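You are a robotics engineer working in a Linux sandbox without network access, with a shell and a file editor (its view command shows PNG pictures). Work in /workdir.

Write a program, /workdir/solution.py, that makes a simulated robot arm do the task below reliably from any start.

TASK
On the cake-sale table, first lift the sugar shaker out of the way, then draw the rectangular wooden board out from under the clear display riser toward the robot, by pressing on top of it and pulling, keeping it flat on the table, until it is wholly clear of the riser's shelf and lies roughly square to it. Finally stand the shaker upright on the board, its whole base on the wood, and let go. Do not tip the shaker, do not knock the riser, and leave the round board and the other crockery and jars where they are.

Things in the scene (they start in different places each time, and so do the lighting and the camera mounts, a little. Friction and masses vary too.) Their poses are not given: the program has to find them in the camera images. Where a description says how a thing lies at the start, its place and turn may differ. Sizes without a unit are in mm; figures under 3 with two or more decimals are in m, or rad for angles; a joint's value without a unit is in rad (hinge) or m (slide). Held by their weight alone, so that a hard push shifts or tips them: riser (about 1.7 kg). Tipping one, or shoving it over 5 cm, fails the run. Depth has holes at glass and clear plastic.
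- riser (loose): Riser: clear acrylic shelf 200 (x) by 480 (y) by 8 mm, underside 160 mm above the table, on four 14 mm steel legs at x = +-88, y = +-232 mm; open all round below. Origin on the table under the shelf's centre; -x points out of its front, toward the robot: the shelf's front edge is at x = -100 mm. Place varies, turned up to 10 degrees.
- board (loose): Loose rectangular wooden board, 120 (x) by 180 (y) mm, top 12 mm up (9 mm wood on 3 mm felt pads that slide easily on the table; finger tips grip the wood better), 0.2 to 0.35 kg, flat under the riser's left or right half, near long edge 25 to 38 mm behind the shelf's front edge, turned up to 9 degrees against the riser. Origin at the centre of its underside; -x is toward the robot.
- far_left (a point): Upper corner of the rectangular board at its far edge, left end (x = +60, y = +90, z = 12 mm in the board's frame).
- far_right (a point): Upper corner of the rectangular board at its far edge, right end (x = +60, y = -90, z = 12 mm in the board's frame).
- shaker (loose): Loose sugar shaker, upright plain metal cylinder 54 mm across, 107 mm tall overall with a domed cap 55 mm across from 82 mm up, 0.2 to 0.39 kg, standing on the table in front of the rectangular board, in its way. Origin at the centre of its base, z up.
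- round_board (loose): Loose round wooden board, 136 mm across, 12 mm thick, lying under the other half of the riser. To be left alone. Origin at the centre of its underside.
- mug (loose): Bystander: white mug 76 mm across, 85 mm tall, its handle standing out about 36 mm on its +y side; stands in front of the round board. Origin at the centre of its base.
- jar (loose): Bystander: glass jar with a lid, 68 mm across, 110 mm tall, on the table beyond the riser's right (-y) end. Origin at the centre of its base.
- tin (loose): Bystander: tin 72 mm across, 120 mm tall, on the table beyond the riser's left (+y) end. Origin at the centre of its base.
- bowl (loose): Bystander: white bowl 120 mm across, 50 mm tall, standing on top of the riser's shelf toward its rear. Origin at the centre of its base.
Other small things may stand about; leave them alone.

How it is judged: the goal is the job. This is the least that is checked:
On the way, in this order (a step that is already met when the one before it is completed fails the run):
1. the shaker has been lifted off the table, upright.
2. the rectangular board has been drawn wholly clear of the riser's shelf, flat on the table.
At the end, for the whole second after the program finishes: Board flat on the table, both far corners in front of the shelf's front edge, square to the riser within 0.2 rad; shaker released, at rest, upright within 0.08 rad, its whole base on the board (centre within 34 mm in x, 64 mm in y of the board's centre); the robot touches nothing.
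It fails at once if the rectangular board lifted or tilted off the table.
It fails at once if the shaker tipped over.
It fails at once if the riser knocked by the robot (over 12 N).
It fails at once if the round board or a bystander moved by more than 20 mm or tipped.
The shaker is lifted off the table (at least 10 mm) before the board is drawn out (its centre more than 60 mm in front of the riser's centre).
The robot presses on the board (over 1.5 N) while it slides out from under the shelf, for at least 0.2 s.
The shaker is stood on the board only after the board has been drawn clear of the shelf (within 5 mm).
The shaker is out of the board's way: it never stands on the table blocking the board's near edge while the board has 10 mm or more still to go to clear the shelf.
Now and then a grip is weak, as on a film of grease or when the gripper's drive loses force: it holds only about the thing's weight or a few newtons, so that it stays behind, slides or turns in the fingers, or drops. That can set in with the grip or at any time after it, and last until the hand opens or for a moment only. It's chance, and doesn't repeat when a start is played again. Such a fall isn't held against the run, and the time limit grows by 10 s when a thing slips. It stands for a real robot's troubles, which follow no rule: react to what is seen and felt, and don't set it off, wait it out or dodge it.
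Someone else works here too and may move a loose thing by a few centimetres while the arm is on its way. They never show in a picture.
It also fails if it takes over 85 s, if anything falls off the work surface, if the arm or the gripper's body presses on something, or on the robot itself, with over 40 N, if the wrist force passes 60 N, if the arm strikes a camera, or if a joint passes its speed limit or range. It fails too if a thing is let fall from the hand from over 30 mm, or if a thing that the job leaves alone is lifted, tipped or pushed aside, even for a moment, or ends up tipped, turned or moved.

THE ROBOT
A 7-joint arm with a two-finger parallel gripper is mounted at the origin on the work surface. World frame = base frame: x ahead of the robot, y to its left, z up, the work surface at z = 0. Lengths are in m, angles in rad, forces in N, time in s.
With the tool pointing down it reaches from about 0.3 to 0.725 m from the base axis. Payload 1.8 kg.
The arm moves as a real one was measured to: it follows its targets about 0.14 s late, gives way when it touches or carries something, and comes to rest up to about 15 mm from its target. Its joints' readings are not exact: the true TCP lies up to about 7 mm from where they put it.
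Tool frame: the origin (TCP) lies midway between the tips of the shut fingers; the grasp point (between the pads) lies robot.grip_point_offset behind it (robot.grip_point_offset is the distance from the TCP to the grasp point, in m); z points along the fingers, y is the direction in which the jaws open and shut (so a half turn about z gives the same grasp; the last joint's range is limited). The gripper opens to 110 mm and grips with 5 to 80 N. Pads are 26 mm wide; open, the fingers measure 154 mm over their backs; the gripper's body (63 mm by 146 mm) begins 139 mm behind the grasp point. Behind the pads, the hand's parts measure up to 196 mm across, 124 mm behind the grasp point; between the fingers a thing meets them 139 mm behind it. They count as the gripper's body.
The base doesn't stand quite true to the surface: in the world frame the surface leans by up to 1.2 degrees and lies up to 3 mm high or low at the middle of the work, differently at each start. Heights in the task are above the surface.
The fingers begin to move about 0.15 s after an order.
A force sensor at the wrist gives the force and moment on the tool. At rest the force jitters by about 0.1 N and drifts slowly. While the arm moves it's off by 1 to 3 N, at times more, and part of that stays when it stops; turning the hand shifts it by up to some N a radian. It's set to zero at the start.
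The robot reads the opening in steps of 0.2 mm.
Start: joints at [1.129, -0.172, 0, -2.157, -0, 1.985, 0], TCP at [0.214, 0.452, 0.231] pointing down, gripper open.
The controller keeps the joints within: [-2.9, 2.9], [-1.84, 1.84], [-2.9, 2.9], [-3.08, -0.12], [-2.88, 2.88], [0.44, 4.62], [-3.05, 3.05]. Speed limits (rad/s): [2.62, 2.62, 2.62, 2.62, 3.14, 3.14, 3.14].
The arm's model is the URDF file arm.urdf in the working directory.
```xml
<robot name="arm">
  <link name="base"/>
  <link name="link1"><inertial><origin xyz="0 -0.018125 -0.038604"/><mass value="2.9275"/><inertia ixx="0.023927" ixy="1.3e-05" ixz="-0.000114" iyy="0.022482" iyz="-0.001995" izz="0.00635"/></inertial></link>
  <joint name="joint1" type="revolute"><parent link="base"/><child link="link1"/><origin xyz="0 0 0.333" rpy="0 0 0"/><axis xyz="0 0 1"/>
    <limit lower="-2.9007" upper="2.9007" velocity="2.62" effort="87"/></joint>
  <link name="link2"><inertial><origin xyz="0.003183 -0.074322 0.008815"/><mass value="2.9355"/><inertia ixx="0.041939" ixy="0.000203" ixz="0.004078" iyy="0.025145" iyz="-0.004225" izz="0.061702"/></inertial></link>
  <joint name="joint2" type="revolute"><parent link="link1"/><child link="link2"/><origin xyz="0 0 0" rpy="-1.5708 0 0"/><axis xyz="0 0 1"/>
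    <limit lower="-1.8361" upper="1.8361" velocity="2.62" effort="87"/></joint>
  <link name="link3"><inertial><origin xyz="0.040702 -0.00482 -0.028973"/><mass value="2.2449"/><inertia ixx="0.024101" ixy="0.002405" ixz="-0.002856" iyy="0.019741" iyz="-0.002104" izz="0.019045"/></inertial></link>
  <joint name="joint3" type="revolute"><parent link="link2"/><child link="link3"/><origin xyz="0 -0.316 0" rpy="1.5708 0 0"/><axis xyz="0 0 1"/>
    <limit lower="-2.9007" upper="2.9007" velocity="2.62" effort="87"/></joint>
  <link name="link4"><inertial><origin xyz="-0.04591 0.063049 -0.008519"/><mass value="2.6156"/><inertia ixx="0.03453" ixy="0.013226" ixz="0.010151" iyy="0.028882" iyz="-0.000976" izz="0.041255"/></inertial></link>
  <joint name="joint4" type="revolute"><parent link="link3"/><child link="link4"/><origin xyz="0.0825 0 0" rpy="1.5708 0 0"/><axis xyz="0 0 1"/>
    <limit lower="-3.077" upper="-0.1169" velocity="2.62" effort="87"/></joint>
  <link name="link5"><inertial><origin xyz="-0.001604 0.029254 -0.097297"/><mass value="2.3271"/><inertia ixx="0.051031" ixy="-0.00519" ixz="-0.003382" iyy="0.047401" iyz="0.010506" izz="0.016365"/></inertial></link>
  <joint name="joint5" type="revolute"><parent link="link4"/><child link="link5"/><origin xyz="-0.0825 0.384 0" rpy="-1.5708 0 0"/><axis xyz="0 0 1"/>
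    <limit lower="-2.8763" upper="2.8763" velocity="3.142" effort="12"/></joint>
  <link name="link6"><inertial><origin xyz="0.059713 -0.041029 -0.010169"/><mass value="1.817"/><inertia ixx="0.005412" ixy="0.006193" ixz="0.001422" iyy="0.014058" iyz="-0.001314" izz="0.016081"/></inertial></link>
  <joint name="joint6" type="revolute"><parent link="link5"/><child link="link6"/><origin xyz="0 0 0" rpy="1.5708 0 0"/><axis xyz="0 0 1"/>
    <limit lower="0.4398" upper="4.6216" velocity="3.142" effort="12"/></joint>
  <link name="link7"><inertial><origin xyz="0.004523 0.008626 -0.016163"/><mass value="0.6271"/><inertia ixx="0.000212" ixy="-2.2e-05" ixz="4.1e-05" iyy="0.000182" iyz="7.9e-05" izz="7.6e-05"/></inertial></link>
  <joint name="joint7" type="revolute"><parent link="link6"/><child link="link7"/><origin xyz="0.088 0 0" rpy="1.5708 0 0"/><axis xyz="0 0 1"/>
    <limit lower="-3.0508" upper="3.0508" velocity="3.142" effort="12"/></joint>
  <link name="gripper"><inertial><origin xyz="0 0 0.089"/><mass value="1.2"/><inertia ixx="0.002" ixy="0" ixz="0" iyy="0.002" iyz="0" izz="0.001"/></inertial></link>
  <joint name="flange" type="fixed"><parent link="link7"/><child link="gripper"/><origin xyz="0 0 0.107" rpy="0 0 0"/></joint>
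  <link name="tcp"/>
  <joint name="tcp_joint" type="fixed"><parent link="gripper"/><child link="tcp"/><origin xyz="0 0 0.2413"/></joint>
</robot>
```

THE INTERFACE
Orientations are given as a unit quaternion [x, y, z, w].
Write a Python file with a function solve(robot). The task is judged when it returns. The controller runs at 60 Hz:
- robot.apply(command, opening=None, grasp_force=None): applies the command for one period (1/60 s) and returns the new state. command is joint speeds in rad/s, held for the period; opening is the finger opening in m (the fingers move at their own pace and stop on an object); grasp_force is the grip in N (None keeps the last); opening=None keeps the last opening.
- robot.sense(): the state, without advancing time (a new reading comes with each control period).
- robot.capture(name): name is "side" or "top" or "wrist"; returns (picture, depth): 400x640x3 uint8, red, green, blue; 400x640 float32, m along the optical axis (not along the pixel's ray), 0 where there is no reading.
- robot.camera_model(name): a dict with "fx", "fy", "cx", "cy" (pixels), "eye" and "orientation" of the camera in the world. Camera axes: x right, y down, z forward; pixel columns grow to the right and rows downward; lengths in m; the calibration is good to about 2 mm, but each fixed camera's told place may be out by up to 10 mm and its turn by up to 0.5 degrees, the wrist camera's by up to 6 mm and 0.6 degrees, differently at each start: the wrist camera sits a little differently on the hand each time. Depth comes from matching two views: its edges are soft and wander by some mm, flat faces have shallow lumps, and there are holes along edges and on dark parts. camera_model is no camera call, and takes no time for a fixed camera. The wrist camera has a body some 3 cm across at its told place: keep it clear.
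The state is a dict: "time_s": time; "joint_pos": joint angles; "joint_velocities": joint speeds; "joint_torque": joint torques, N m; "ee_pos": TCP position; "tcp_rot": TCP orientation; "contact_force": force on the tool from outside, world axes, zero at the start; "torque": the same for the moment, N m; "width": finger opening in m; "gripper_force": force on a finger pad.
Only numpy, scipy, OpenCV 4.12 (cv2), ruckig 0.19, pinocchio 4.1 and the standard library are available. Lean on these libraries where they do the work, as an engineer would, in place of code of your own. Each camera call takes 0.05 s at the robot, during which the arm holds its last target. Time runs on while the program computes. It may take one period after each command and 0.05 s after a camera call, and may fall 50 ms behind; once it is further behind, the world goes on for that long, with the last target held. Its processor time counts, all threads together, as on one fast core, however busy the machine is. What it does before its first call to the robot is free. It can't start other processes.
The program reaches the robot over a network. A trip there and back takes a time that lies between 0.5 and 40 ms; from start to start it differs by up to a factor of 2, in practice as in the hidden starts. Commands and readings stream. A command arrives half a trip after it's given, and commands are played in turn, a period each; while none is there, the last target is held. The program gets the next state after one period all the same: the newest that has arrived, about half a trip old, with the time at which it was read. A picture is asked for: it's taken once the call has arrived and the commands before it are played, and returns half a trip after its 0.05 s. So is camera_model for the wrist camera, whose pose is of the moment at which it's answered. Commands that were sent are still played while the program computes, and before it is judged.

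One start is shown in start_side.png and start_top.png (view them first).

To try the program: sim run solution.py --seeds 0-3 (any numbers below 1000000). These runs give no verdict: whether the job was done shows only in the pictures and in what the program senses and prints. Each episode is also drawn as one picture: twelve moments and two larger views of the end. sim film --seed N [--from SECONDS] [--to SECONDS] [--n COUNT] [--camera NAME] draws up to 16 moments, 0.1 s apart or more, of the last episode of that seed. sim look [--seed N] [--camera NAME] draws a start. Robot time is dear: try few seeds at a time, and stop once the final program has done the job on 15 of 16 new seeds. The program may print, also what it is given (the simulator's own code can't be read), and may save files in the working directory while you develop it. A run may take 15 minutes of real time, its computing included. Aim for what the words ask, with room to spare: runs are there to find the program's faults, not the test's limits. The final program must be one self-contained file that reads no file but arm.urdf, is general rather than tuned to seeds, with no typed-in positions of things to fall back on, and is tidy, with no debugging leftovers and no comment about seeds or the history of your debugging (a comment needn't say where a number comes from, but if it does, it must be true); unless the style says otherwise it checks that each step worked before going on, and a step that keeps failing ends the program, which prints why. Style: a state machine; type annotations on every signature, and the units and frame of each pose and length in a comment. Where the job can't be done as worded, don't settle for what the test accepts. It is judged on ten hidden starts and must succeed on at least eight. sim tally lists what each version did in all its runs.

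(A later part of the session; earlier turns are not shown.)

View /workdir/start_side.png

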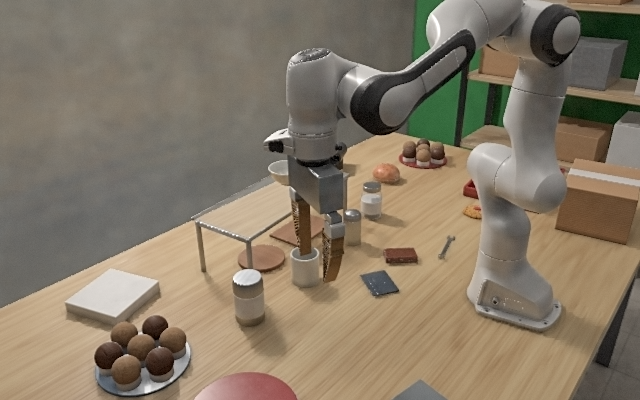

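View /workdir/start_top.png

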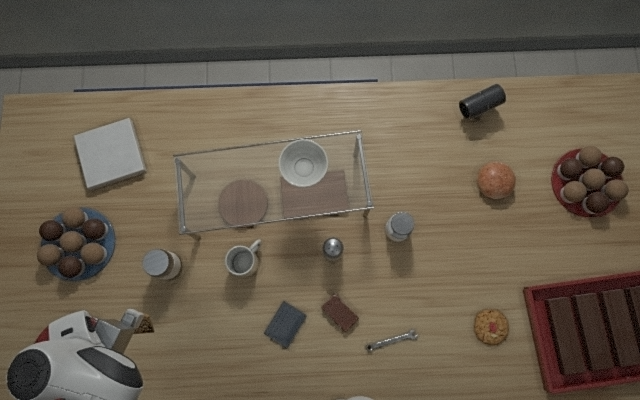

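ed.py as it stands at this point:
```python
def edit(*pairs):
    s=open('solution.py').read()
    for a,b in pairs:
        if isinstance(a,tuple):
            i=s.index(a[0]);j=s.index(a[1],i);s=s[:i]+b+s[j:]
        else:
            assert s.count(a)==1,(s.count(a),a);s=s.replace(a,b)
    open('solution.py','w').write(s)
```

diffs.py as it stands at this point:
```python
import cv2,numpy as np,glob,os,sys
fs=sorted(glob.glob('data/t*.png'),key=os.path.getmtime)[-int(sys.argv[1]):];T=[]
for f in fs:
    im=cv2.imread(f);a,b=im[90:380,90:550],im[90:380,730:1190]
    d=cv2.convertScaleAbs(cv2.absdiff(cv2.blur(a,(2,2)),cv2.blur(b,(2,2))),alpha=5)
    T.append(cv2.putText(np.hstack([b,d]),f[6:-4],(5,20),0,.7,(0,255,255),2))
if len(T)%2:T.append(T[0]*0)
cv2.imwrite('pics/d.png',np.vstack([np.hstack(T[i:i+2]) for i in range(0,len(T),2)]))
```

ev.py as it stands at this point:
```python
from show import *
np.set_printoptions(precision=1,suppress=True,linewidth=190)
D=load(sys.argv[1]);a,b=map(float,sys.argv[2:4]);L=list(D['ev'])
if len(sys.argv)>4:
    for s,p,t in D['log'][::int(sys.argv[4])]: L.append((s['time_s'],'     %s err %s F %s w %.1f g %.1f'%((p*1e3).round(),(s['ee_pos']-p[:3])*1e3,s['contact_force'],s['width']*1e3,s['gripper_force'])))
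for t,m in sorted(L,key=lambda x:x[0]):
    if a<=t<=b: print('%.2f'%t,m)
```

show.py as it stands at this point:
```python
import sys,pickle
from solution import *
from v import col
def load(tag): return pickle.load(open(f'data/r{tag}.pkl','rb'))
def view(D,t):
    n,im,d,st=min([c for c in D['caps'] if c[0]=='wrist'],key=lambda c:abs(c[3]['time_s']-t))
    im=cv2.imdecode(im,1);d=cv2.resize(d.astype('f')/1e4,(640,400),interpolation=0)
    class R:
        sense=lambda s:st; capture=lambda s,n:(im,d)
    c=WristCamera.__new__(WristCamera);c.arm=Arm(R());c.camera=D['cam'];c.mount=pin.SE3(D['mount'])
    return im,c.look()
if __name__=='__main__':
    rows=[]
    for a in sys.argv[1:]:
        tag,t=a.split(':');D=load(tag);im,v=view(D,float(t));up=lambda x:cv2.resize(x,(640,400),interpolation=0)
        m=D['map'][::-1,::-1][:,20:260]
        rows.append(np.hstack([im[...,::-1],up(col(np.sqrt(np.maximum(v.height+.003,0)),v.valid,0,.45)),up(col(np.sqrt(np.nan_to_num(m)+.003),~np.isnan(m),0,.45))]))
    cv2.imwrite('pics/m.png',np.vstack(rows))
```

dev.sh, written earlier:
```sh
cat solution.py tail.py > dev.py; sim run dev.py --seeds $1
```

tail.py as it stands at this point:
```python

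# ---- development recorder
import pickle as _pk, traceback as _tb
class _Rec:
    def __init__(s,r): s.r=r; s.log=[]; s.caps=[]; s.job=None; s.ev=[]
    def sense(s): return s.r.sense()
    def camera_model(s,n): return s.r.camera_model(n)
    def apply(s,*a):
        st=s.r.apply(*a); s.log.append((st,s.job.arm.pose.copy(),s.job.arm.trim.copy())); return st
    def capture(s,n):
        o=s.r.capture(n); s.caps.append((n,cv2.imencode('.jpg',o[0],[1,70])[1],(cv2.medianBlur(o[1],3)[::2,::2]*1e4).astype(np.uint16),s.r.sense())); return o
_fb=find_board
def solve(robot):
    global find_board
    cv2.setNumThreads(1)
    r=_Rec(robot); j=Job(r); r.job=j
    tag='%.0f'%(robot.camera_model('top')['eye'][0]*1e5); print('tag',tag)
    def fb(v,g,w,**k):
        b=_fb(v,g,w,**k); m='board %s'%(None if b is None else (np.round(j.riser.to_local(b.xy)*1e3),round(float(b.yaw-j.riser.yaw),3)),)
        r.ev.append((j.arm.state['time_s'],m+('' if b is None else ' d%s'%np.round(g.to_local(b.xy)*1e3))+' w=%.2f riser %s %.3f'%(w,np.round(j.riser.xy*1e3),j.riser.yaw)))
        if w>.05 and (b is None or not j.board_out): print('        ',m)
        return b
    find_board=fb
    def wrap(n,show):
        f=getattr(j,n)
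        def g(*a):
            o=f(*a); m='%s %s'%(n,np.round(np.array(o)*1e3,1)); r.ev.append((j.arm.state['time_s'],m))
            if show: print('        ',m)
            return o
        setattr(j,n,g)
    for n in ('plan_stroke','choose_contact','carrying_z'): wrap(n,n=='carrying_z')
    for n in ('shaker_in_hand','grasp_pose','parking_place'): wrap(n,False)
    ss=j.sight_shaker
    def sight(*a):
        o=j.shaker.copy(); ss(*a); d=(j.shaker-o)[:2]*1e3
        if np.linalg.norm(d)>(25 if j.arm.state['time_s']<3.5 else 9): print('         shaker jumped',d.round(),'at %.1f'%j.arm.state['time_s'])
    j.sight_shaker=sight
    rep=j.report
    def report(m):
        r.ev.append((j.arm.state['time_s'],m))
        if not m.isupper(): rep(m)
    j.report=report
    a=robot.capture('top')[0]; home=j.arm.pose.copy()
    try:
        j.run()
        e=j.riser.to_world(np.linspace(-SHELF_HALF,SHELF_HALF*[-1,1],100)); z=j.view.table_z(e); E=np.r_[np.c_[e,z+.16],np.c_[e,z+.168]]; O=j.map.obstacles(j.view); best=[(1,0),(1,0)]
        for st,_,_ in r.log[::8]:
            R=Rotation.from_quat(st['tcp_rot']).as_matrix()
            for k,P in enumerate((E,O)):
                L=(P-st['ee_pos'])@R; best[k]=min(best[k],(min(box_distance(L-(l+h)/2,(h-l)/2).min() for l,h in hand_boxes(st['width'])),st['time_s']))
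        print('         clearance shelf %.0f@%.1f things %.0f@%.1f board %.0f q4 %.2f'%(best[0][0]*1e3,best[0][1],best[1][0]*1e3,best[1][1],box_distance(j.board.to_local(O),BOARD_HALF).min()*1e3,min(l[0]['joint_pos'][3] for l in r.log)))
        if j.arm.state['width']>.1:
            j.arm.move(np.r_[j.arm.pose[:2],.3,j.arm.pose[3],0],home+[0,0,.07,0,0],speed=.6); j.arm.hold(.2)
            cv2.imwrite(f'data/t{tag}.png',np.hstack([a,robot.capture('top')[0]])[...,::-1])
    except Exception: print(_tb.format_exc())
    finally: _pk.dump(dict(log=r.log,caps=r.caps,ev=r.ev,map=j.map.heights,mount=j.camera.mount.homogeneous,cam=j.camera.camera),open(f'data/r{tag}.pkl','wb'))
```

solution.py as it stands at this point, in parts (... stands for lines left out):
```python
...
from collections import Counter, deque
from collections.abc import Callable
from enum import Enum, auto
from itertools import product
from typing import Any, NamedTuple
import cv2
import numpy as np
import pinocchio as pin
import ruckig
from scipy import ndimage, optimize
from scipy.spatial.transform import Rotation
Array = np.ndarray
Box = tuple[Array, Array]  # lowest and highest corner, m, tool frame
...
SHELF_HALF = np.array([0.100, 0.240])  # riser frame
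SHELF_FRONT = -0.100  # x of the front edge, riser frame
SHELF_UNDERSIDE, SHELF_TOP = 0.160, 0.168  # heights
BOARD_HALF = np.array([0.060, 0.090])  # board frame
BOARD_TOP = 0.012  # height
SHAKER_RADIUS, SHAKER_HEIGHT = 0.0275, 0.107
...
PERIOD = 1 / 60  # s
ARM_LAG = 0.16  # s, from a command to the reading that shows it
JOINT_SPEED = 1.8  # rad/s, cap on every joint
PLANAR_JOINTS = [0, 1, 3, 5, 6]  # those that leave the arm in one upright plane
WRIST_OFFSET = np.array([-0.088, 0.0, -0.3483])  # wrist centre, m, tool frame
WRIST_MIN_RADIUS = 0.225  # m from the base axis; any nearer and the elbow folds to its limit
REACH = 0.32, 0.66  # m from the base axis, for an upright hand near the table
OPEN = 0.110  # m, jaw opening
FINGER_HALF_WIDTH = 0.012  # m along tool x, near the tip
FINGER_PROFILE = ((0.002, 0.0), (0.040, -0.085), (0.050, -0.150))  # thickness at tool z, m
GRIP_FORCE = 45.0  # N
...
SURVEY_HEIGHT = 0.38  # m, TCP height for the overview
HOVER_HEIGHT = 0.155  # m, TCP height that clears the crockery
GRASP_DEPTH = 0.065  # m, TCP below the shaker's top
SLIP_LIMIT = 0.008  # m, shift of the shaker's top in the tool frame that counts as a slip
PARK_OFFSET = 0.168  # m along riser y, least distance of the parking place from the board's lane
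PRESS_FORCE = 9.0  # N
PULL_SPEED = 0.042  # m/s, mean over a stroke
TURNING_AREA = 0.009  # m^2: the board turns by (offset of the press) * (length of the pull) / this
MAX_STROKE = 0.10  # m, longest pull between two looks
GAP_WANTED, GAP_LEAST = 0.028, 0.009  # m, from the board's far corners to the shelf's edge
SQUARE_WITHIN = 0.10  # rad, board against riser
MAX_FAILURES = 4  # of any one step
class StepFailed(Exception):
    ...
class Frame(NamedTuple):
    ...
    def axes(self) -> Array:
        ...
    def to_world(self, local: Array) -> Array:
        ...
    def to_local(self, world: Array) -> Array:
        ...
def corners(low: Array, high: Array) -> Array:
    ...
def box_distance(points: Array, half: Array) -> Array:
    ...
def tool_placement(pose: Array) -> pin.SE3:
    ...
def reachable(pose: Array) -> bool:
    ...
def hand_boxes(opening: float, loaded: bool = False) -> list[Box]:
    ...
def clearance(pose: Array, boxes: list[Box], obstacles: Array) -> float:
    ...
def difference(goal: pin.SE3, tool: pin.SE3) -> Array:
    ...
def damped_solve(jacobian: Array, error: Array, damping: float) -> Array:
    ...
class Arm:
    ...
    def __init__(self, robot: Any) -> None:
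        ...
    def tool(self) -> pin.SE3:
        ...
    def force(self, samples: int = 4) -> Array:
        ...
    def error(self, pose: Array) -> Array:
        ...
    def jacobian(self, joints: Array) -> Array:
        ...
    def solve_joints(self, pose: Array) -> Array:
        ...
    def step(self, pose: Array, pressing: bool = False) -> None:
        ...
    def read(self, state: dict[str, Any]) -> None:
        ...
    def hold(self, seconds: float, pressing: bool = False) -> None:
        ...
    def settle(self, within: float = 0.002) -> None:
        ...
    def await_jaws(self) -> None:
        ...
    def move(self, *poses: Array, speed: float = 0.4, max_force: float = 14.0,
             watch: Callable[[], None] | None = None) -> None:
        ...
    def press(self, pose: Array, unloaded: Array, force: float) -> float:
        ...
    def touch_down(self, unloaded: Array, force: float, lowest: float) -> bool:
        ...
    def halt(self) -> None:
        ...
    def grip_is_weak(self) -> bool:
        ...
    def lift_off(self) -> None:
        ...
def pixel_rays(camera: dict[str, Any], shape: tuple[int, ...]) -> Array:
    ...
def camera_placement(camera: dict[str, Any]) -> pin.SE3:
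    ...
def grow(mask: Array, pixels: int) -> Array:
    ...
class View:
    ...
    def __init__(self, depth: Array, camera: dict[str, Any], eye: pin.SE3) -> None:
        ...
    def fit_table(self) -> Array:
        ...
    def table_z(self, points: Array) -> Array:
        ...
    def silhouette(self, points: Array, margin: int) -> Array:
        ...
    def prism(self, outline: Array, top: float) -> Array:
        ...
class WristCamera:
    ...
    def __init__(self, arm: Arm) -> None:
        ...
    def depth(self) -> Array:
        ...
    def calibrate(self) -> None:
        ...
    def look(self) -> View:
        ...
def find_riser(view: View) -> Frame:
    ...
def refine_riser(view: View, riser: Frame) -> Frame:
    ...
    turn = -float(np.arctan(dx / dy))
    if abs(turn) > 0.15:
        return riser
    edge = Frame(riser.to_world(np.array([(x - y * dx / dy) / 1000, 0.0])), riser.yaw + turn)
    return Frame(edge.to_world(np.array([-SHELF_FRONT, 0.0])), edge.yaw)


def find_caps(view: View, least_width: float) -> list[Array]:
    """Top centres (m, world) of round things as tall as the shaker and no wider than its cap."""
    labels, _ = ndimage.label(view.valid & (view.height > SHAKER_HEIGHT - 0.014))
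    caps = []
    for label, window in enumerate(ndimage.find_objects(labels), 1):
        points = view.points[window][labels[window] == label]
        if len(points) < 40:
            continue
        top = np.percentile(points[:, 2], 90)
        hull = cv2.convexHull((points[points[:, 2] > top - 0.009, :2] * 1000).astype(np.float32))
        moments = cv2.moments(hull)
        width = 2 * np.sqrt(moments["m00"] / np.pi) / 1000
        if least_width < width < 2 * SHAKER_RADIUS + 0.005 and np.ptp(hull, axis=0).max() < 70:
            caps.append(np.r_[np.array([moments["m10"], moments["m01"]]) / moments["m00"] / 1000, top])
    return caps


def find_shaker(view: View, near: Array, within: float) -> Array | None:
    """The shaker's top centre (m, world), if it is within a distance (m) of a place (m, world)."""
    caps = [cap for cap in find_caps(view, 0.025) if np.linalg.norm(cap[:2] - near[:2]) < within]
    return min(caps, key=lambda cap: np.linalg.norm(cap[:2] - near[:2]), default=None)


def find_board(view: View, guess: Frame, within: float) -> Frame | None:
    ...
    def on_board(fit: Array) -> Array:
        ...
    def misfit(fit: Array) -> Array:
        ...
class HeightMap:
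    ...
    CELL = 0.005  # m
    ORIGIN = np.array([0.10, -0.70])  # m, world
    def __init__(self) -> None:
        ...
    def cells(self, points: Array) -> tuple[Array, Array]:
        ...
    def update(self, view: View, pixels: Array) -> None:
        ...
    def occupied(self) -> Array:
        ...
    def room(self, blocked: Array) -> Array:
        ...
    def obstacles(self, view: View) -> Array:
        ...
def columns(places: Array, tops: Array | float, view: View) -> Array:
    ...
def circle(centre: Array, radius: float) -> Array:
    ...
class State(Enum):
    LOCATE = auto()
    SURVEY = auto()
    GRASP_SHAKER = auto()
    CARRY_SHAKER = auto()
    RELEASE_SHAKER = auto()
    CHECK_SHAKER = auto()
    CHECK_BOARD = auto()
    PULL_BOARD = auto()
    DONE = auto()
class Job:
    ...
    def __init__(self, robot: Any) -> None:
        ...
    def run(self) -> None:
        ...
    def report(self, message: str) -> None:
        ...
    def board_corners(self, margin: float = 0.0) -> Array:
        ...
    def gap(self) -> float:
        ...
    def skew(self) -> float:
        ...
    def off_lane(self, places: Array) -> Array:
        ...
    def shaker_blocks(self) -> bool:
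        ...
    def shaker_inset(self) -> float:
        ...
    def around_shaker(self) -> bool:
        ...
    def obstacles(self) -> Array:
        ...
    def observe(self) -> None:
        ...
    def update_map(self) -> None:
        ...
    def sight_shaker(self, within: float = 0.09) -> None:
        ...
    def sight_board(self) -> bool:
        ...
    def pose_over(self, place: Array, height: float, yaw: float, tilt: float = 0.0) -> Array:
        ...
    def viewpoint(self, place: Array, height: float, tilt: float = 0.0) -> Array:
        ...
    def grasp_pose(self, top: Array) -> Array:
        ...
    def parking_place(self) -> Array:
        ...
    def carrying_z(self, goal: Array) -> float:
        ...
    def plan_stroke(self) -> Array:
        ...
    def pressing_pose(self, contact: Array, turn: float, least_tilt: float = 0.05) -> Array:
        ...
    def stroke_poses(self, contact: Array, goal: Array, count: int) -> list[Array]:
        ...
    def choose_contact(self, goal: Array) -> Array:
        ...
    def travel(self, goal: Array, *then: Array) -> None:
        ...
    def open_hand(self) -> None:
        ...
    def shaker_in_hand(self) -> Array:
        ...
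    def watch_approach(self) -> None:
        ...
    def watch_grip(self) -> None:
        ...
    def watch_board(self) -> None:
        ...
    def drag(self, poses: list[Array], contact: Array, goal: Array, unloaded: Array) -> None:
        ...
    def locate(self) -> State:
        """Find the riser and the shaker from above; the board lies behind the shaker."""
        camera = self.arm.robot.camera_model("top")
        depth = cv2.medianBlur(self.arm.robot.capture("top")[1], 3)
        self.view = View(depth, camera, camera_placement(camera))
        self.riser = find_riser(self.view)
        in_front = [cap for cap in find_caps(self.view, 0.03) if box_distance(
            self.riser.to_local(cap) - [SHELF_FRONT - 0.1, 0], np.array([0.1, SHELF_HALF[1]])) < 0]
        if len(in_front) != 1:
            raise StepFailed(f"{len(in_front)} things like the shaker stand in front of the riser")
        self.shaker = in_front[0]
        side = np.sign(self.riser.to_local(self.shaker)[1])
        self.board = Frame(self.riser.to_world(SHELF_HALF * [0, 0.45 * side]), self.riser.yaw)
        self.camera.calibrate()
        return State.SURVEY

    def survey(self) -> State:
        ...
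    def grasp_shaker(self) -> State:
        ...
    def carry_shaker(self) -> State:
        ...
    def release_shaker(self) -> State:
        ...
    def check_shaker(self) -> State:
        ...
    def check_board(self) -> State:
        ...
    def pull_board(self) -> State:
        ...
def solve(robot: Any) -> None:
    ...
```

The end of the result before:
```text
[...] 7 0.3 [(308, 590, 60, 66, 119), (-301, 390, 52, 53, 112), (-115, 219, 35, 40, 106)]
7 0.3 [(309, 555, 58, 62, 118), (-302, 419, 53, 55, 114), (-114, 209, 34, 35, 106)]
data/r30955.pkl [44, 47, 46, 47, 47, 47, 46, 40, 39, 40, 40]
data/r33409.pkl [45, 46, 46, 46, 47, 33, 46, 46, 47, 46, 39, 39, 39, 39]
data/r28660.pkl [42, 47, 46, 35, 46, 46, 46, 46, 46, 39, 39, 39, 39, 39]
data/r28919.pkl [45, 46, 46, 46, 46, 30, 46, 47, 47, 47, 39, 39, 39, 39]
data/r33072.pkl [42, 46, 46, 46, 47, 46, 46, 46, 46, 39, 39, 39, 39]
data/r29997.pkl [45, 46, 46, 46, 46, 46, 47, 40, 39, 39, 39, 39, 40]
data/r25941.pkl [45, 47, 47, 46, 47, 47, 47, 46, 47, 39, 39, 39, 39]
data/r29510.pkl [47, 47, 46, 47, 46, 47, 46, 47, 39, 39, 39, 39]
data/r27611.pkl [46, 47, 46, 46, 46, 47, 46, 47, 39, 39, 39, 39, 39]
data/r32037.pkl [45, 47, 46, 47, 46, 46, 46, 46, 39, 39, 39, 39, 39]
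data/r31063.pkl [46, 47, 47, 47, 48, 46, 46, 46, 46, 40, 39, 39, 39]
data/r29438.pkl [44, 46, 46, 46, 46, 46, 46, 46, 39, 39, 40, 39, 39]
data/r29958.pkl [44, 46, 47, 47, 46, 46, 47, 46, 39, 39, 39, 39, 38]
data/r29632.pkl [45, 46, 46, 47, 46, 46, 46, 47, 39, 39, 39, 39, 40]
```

```bash
cd /workdir; python3 - <<'E'
from ed import edit
edit(("def find_caps(view: View, least_width: float)","def find_caps(view: View)"),("if least_width < width","if 0.02 < width"),("find_caps(view, 0.025)","find_caps(view)"),("find_caps(self.view, 0.03)","find_caps(self.view)"),("if len(points) < 40:","if len(points) < 70:"))
s=open('tail.py').read()
s=s.replace("wrap(n,False)","wrap(n,n=='parking_place')")
open('tail.py','w').write(s)
E
rm data/t*.png data/r*.pkl; sh dev.sh 5,9,33,10-13,16; python3 diffs.py 8
```

View /workdir/pics/d.png

```text
seed 5: ran (48.64 s, 0.72 s of it while the program computed)
   {'wrist_N': 12.6, 'joint_speed': 0.53}
    tag 28919
             parking_place [445. 325.]
             carrying_z 67.8
             board (array([-11., 106.]), -0.131)
     16.5 s  PULL_BOARD failed: something lies in the board's way
             board (array([-10., 107.]), -0.132)
             board (array([-95., 107.]), 0.008)
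             board (array([-193.,  112.]), -0.006)
             carrying_z 73.1
     44.6 s  done: board 33 mm clear of the shelf, turned -0.013 rad; shaker at [-4.  1.] mm on the board
             clearance shelf 12@19.1 things 30@20.6 board 25 q4 -2.91
seed 9: ran (47.44 s, 0.71 s of it while the program computed)
   {'wrist_N': 13.1, 'joint_speed': 0.53}
    tag 31063
             parking_place [400. 350.]
             carrying_z 72.3
             board (array([ -3., 107.]), 0.129)
             board (array([-102.,   99.]), -0.031)
             board (array([-189.,   98.]), 0.019)
             carrying_z 75.4
     43.5 s  done: board 29 mm clear of the shelf, turned 0.018 rad; shaker at [-2.  0.] mm on the board
             clearance shelf 16@17.9 things 21@12.1 board 42 q4 -2.96
seed 33: ran (51.24 s, 0.68 s of it while the program computed)
   {'wrist_N': 13.76, 'joint_speed': 0.71}
    tag 33072
             parking_place [ 130. -405.]
             carrying_z 86.7
             board (array([ -10., -107.]), 0.019)
             board (array([-101.,  -96.]), -0.063)
             board (array([-193.,  -89.]), 0.029)
             board None
             carrying_z 80.6
     46.8 s  done: board 31 mm clear of the shelf, turned 0.024 rad; shaker at [ 3. -0.] mm on the board
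             clearance shelf 15@20.6 things 35@6.4 board 65 q4 -3.02
seed 10: ran (50.68 s, 0.72 s of it while the program computed)
   {'wrist_N': 12.48, 'joint_speed': 0.69}
    tag 33513
             parking_place [ 375. -385.]
             carrying_z 67.5
             board (array([ -8., -97.]), 0.1)
             board (array([-99., -92.]), -0.03)
             board (array([-195.,  -89.]), 0.006)
             carrying_z 76.7
     46.3 s  done: board 37 mm clear of the shelf, turned 0.003 rad; shaker at [-0. -2.] mm on the board
             clearance shelf 15@20.8 things 51@15.2 board 49 q4 -2.93
seed 11: ran (48.74 s, 0.66 s of it while the program computed)
   {'wrist_N': 13.3, 'joint_speed': 0.55}
    tag 27250
             parking_place [415. 245.]
             carrying_z 64.8
             board (array([ -8., 109.]), -0.109)
             board (array([-107.,  100.]), 0.073)
             board (array([-191.,   97.]), -0.015)
             carrying_z 69.2
     44.6 s  done: board 30 mm clear of the shelf, turned -0.011 rad; shaker at [-3.  1.] mm on the board
             clearance shelf 13@19.0 things 57@30.4 board 28 q4 -3.01
seed 12: ran (49.25 s, 0.56 s of it while the program computed)
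   {'wrist_N': 12.84, 'joint_speed': 0.66}
    tag 27782
             parking_place [ 380. -280.]
             carrying_z 73.0
             board (array([   2., -104.]), -0.118)
             board (array([ -97., -100.]), 0.024)
             board (array([-195.,  -96.]), 0.006)
             carrying_z 81.7
     45.1 s  done: board 36 mm clear of the shelf, turned 0.007 rad; shaker at [-2.  0.] mm on the board
             clearance shelf 16@19.9 things 41@6.6 board 27 q4 -3.02
seed 13: ran (54.87 s, 0.62 s of it while the program computed)
   {'wrist_N': 12.03, 'joint_speed': 0.62}
    tag 32943
      7.4 s  GRASP_SHAKER failed: the fingers grip with only 19 N
             parking_place [ 435. -260.]
             carrying_z 68.8
             board (array([  -1., -102.]), -0.152)
             board (array([-95., -99.]), 0.04)
             board (array([-194.,  -94.]), -0.033)
             carrying_z 76.0
     50.7 s  done: board 32 mm clear of the shelf, turned -0.032 rad; shaker at [4. 1.] mm on the board
             clearance shelf 17@24.7 things 33@11.0 board 62 q4 -2.81
seed 16: ran (49.26 s, 0.63 s of it while the program computed)
   {'wrist_N': 13.53, 'joint_speed': 0.67}
    tag 29102
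             parking_place [ 330. -320.]
             carrying_z 77.0
             board (array([-12., -91.]), 0.107)
             board (array([-101.,  -87.]), -0.048)
             board (array([-187.,  -87.]), 0.015)
             carrying_z 84.6
     45.0 s  done: board 27 mm clear of the shelf, turned 0.005 rad; shaker at [ 2. -4.] mm on the board
             clearance shelf 18@19.7 things 20@6.6 board 23 q4 -2.99
8 run
```

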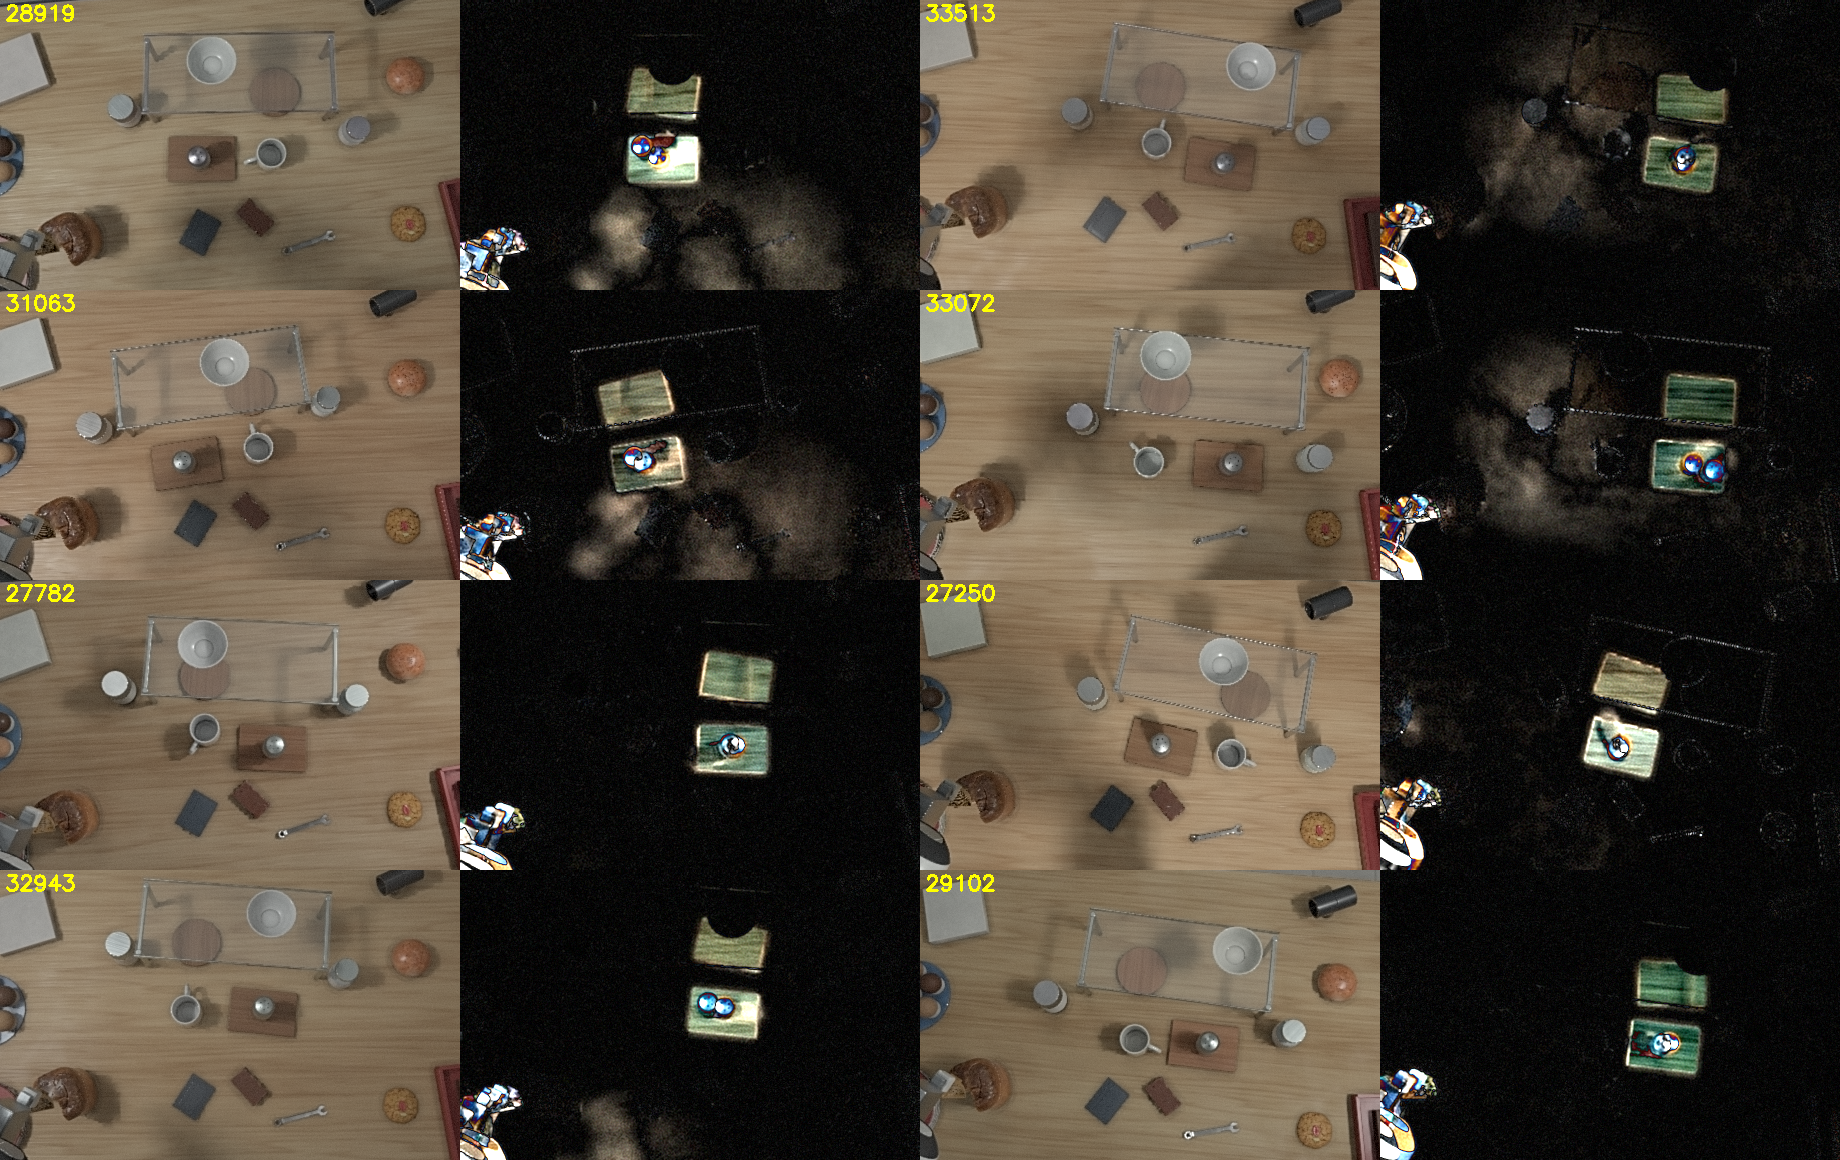

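```bash
cd /workdir; python3 ev.py 32943 6.9 7.7 3|cut -c1-130; python3 ev.py 27250 17 23 12|cut -c1-130; python3 - <<'E'
from show import *
D=load('28919'); print([e for e in D['ev'] if 'board' in e[1]][:2])
ts=[c[3]['time_s'] for c in D['caps'] if c[0]=='wrist']; print(np.round(ts,1)[:45])
import re
t,m=[e for e in D['ev'] if e[1].startswith('board')][0]
x,y,a=map(float,re.search(r'riser \[\s*(\S+)\s+(\S+)\s*\] (\S+)',m).groups())
j=Job.__new__(Job);j.riser=Frame(np.array([x,y])/1e3,a);j.board=Frame(j.riser.to_world(np.array([-.011,.106])),a-.131)
for tt in [ts[1],ts[2]]+[u for u in ts if t-3.5<u<t+.6]:
    j.map=HeightMap();j.view=view(D,tt)[1];j.board_seen=tt>t-.1;j.shaker=np.array([.445,.325,.11] if tt>10 else [.484,.159,.11]);j.update_map()
    o=j.map.occupied();p=j.riser.to_local(j.map.centres[o]);k=(abs(p[:,1]-.106)<.11)&(p[:,0]>-.27)&(p[:,0]<.07)
    print(round(tt,1),k.sum(),(np.c_[p[k],j.map.heights[o][k]]*1e3).round()[:14].tolist())
E
```

```text
6.92      [510.  -4.  46. -88.   0.] err [-0.1  0.3  0.4] F [0.2 0.7 0.1] w 65.6 g 0.0
6.97      [510.  -4.  46. -88.   0.] err [-0.1  0.3  0.4] F [0.5 0.6 0. ] w 62.8 g 0.0
7.03      [510.  -4.  46. -88.   0.] err [-0.   0.3  0.4] F [0.8 0.4 0.1] w 59.9 g 0.0
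7.08      [510.  -4.  46. -88.   0.] err [0.  0.3 0.4] F [0.8 0.8 0.3] w 56.9 g 0.0
7.12      [510.  -4.  46. -88.   0.] err [-0.   0.3  0.4] F [ 0.5 -0.7  0.7] w 53.7 g 0.7
7.17      [510.  -4.  46. -88.   0.] err [0.  0.4 0.4] F [0.3 0.7 0.9] w 50.9 g 45.0
7.22      [510.  -4.  46. -88.   0.] err [0.  0.4 0.4] F [0.5 0.1 0.7] w 50.9 g 45.0
7.28      [510.  -4.  46. -88.   0.] err [0.1 0.4 0.4] F [0.7 0.1 1. ] w 50.9 g 45.0
7.33      [510.  -4.  46. -88.   0.] err [0.  0.4 0.4] F [0.8 0.  0.9] w 50.9 g 45.0
7.36 GRASP_SHAKER failed: the fingers grip with only 19 N
7.36 GRASP_SHAKER
7.38      [510.  -4.  46. -88.   0.] err [0.1 0.4 0.4] F [0.7 0.3 0.5] w 51.5 g 11.0
7.42      [510.  -4.  46. -88.   0.] err [0.1 0.4 0.4] F [0.9 0.1 0.2] w 52.0 g 7.1
7.47      [510.  -4.  46. -88.   0.] err [0.1 0.4 0.4] F [ 0.7 -0.   0.4] w 52.0 g 6.6
7.53      [510.  -4.  46. -88.   0.] err [0.1 0.5 0.4] F [1.  0.  0.8] w 50.1 g 47.3
7.58      [510.  -4.  46. -88.   0.] err [0.1 0.4 0.4] F [ 0.8  0.2 -0.1] w 53.5 g 0.0
7.62      [510.  -4.  46. -88.   0.] err [0.1 0.5 0.4] F [0.9 0.6 0.4] w 57.3 g 0.0
7.67      [510.  -4.  46. -88.   0.] err [0.  0.5 0.4] F [1.2 0.5 0.3] w 61.1 g 0.0
17.06      [ 488.   18.   35. -172.  523.] err [-1.6  0.4  0.8] F [-0.7 -0.3 -0.4] w 50.1 g 0.0
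17.26      [ 507.   18.   35. -173.  587.] err [-13.9   0.8   4. ] F [-2.3 -0.4 -0.5] w 8.7 g 0.0
17.46      [ 537.   17.   36. -174.  680.] err [-21.9   0.3  10.1] F [-1.6 -0.2  0.4] w 0.4 g 0.0
17.66      [ 567.   16.   36. -175.  774.] err [-24.1  -0.7   7.4] F [-1.5 -1.6 -0.8] w 0.4 g 0.0
17.86      [ 592.   16.   36. -176.  856.] err [-20.1  -1.5   1.8] F [-1.6 -1.3  0.7] w 0.4 g 0.0
18.06      [ 597.   15.   37. -176.  871.] err [-6.  -2.1 -8.3] F [-1.2 -0.1 -1.6] w 0.4 g 0.0
18.26      [ 597.   15.   37. -176.  871.] err [ -1.   -2.2 -12. ] F [-0.3  0.4 -1.1] w 0.4 g 0.0
18.46      [ 597.   15.   37. -176.  871.] err [ 0.8 -2.1 -9.2] F [-1.4  0.2 -1.3] w 0.4 g 0.0
18.66      [ 597.   15.   37. -176.  871.] err [ 3.  -2.  -4.9] F [-1.1  0.4 -0.9] w 0.4 g 0.0
18.86      [ 597.   15.   37. -176.  871.] err [ 5.7 -2.   0.4] F [-0.3  0.6  0.4] w 0.4 g 0.0
19.06      [ 597.   15.   36. -176.  871.] err [ 5.3 -1.8  3. ] F [-0.6  0.2 -0.4] w 0.4 g 0.0
19.26      [ 597.   15.   31. -176.  871.] err [ 1.6 -1.   4.9] F [-0.9  0.1 -0.4] w 0.4 g 0.0
19.46      [ 597.   15.   27. -176.  871.] err [-1.  -0.3  7.5] F [-1.1  0.6 -0.4] w 0.4 g 0.0
19.66      [ 597.   15.   22. -176.  871.] err [-1.5 -0.1 11.6] F [-0.6  0.2 -0.2] w 0.4 g 0.0
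19.86      [ 597.   15.   18. -176.  871.] err [-2.5 -0.1 14. ] F [-1.  -0.3 -0.8] w 0.4 g 0.0
20.06      [ 597.   15.   14. -176.  871.] err [-4.8 -0.1 14.2] F [-0.7 -0.4 -0.3] w 0.4 g 0.0
20.26      [ 597.   15.    9. -176.  871.] err [-6.4 -0.1 13.8] F [-0.9  0.6  0.5] w 0.4 g 0.0
20.46      [ 597.   15.    5. -176.  871.] err [-3.2  0.  15.8] F [-1.7  0.1  1.3] w 0.4 g 0.9
20.66      [ 597.   15.    0. -176.  871.] err [ 0.4  0.1 19.7] F [-2.9 -0.   3.2] w 0.4 g 1.8
20.91      [ 597.   15.   -3. -176.  829.] err [ 3.4  0.3 22.2] F [-4.6 -0.1  7.8] w 0.4 g 4.4
21.17      [ 597.   15.   -4. -176.  829.] err [ 7.8  0.5 23.4] F [-3.5  0.4  7.9] w 0.4 g 3.8
21.42      [ 596.   15.   -5. -174.  822.] err [ 9.5  0.4 24.1] F [-3.6  0.5  8.3] w 0.4 g 4.1
21.62      [ 590.   16.   -6. -168.  799.] err [14.2 -0.1 25. ] F [-0.1  0.5  6.9] w 0.4 g 3.8
21.87      [ 582.   16.   -8. -157.  760.] err [19.2 -0.9 26.1] F [2.1 0.4 9.6] w 0.4 g 4.8
22.12      [ 571.   17.   -8. -144.  705.] err [16.9 -2.1 25. ] F [ 2.  -0.5 12.2] w 0.4 g 5.9
22.37      [ 559.   18.   -6. -128.  637.] err [12.3 -2.5 22.6] F [ 2.4 -0.6 10.5] w 0.4 g 6.0
22.62      [ 546.   19.   -5. -112.  560.] err [ 8.7 -2.4 21. ] F [ 2.8 -0.7 10.6] w 0.4 g 5.3
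22.82      [533.  20.  -5. -97. 483.] err [ 7.3 -2.4 19.2] F [ 3.4 -0.6 13.6] w 0.4 g 6.3
[(16.4833, 'board (array([-11., 106.]), -0.131) d[-9. -1.] w=0.06 riser [644.  -4.] -0.084'), (16.4833, "PULL_BOARD failed: something lies in the board's way")]
[ 0.2  2.4  4.4  4.6  4.9  5.1  5.4  5.6  5.9  6.2  7.1  7.4  7.6  7.9
  8.1  8.3  8.6  8.8  9.1  9.3  9.6  9.8  9.9 10.2 10.5 13.8 16.5 16.9
 20.9 21.2 21.5 21.8 22.1 22.4 22.7 23.  25.1 27.5 27.8 28.1 28.4 28.7
 29.  29.3 29.6]
2.4 1 [[-209.0, -4.0, 47.0]]
4.4 0 []
13.8 8 [[-87.0, 37.0, 10.0], [-88.0, 42.0, 8.0], [-82.0, 37.0, 12.0], [-83.0, 42.0, 12.0], [-83.0, 47.0, 12.0], [-84.0, 52.0, 11.0], [-84.0, 57.0, 11.0], [-85.0, 62.0, 10.0]]
16.5 0 []
16.9 0 []
```

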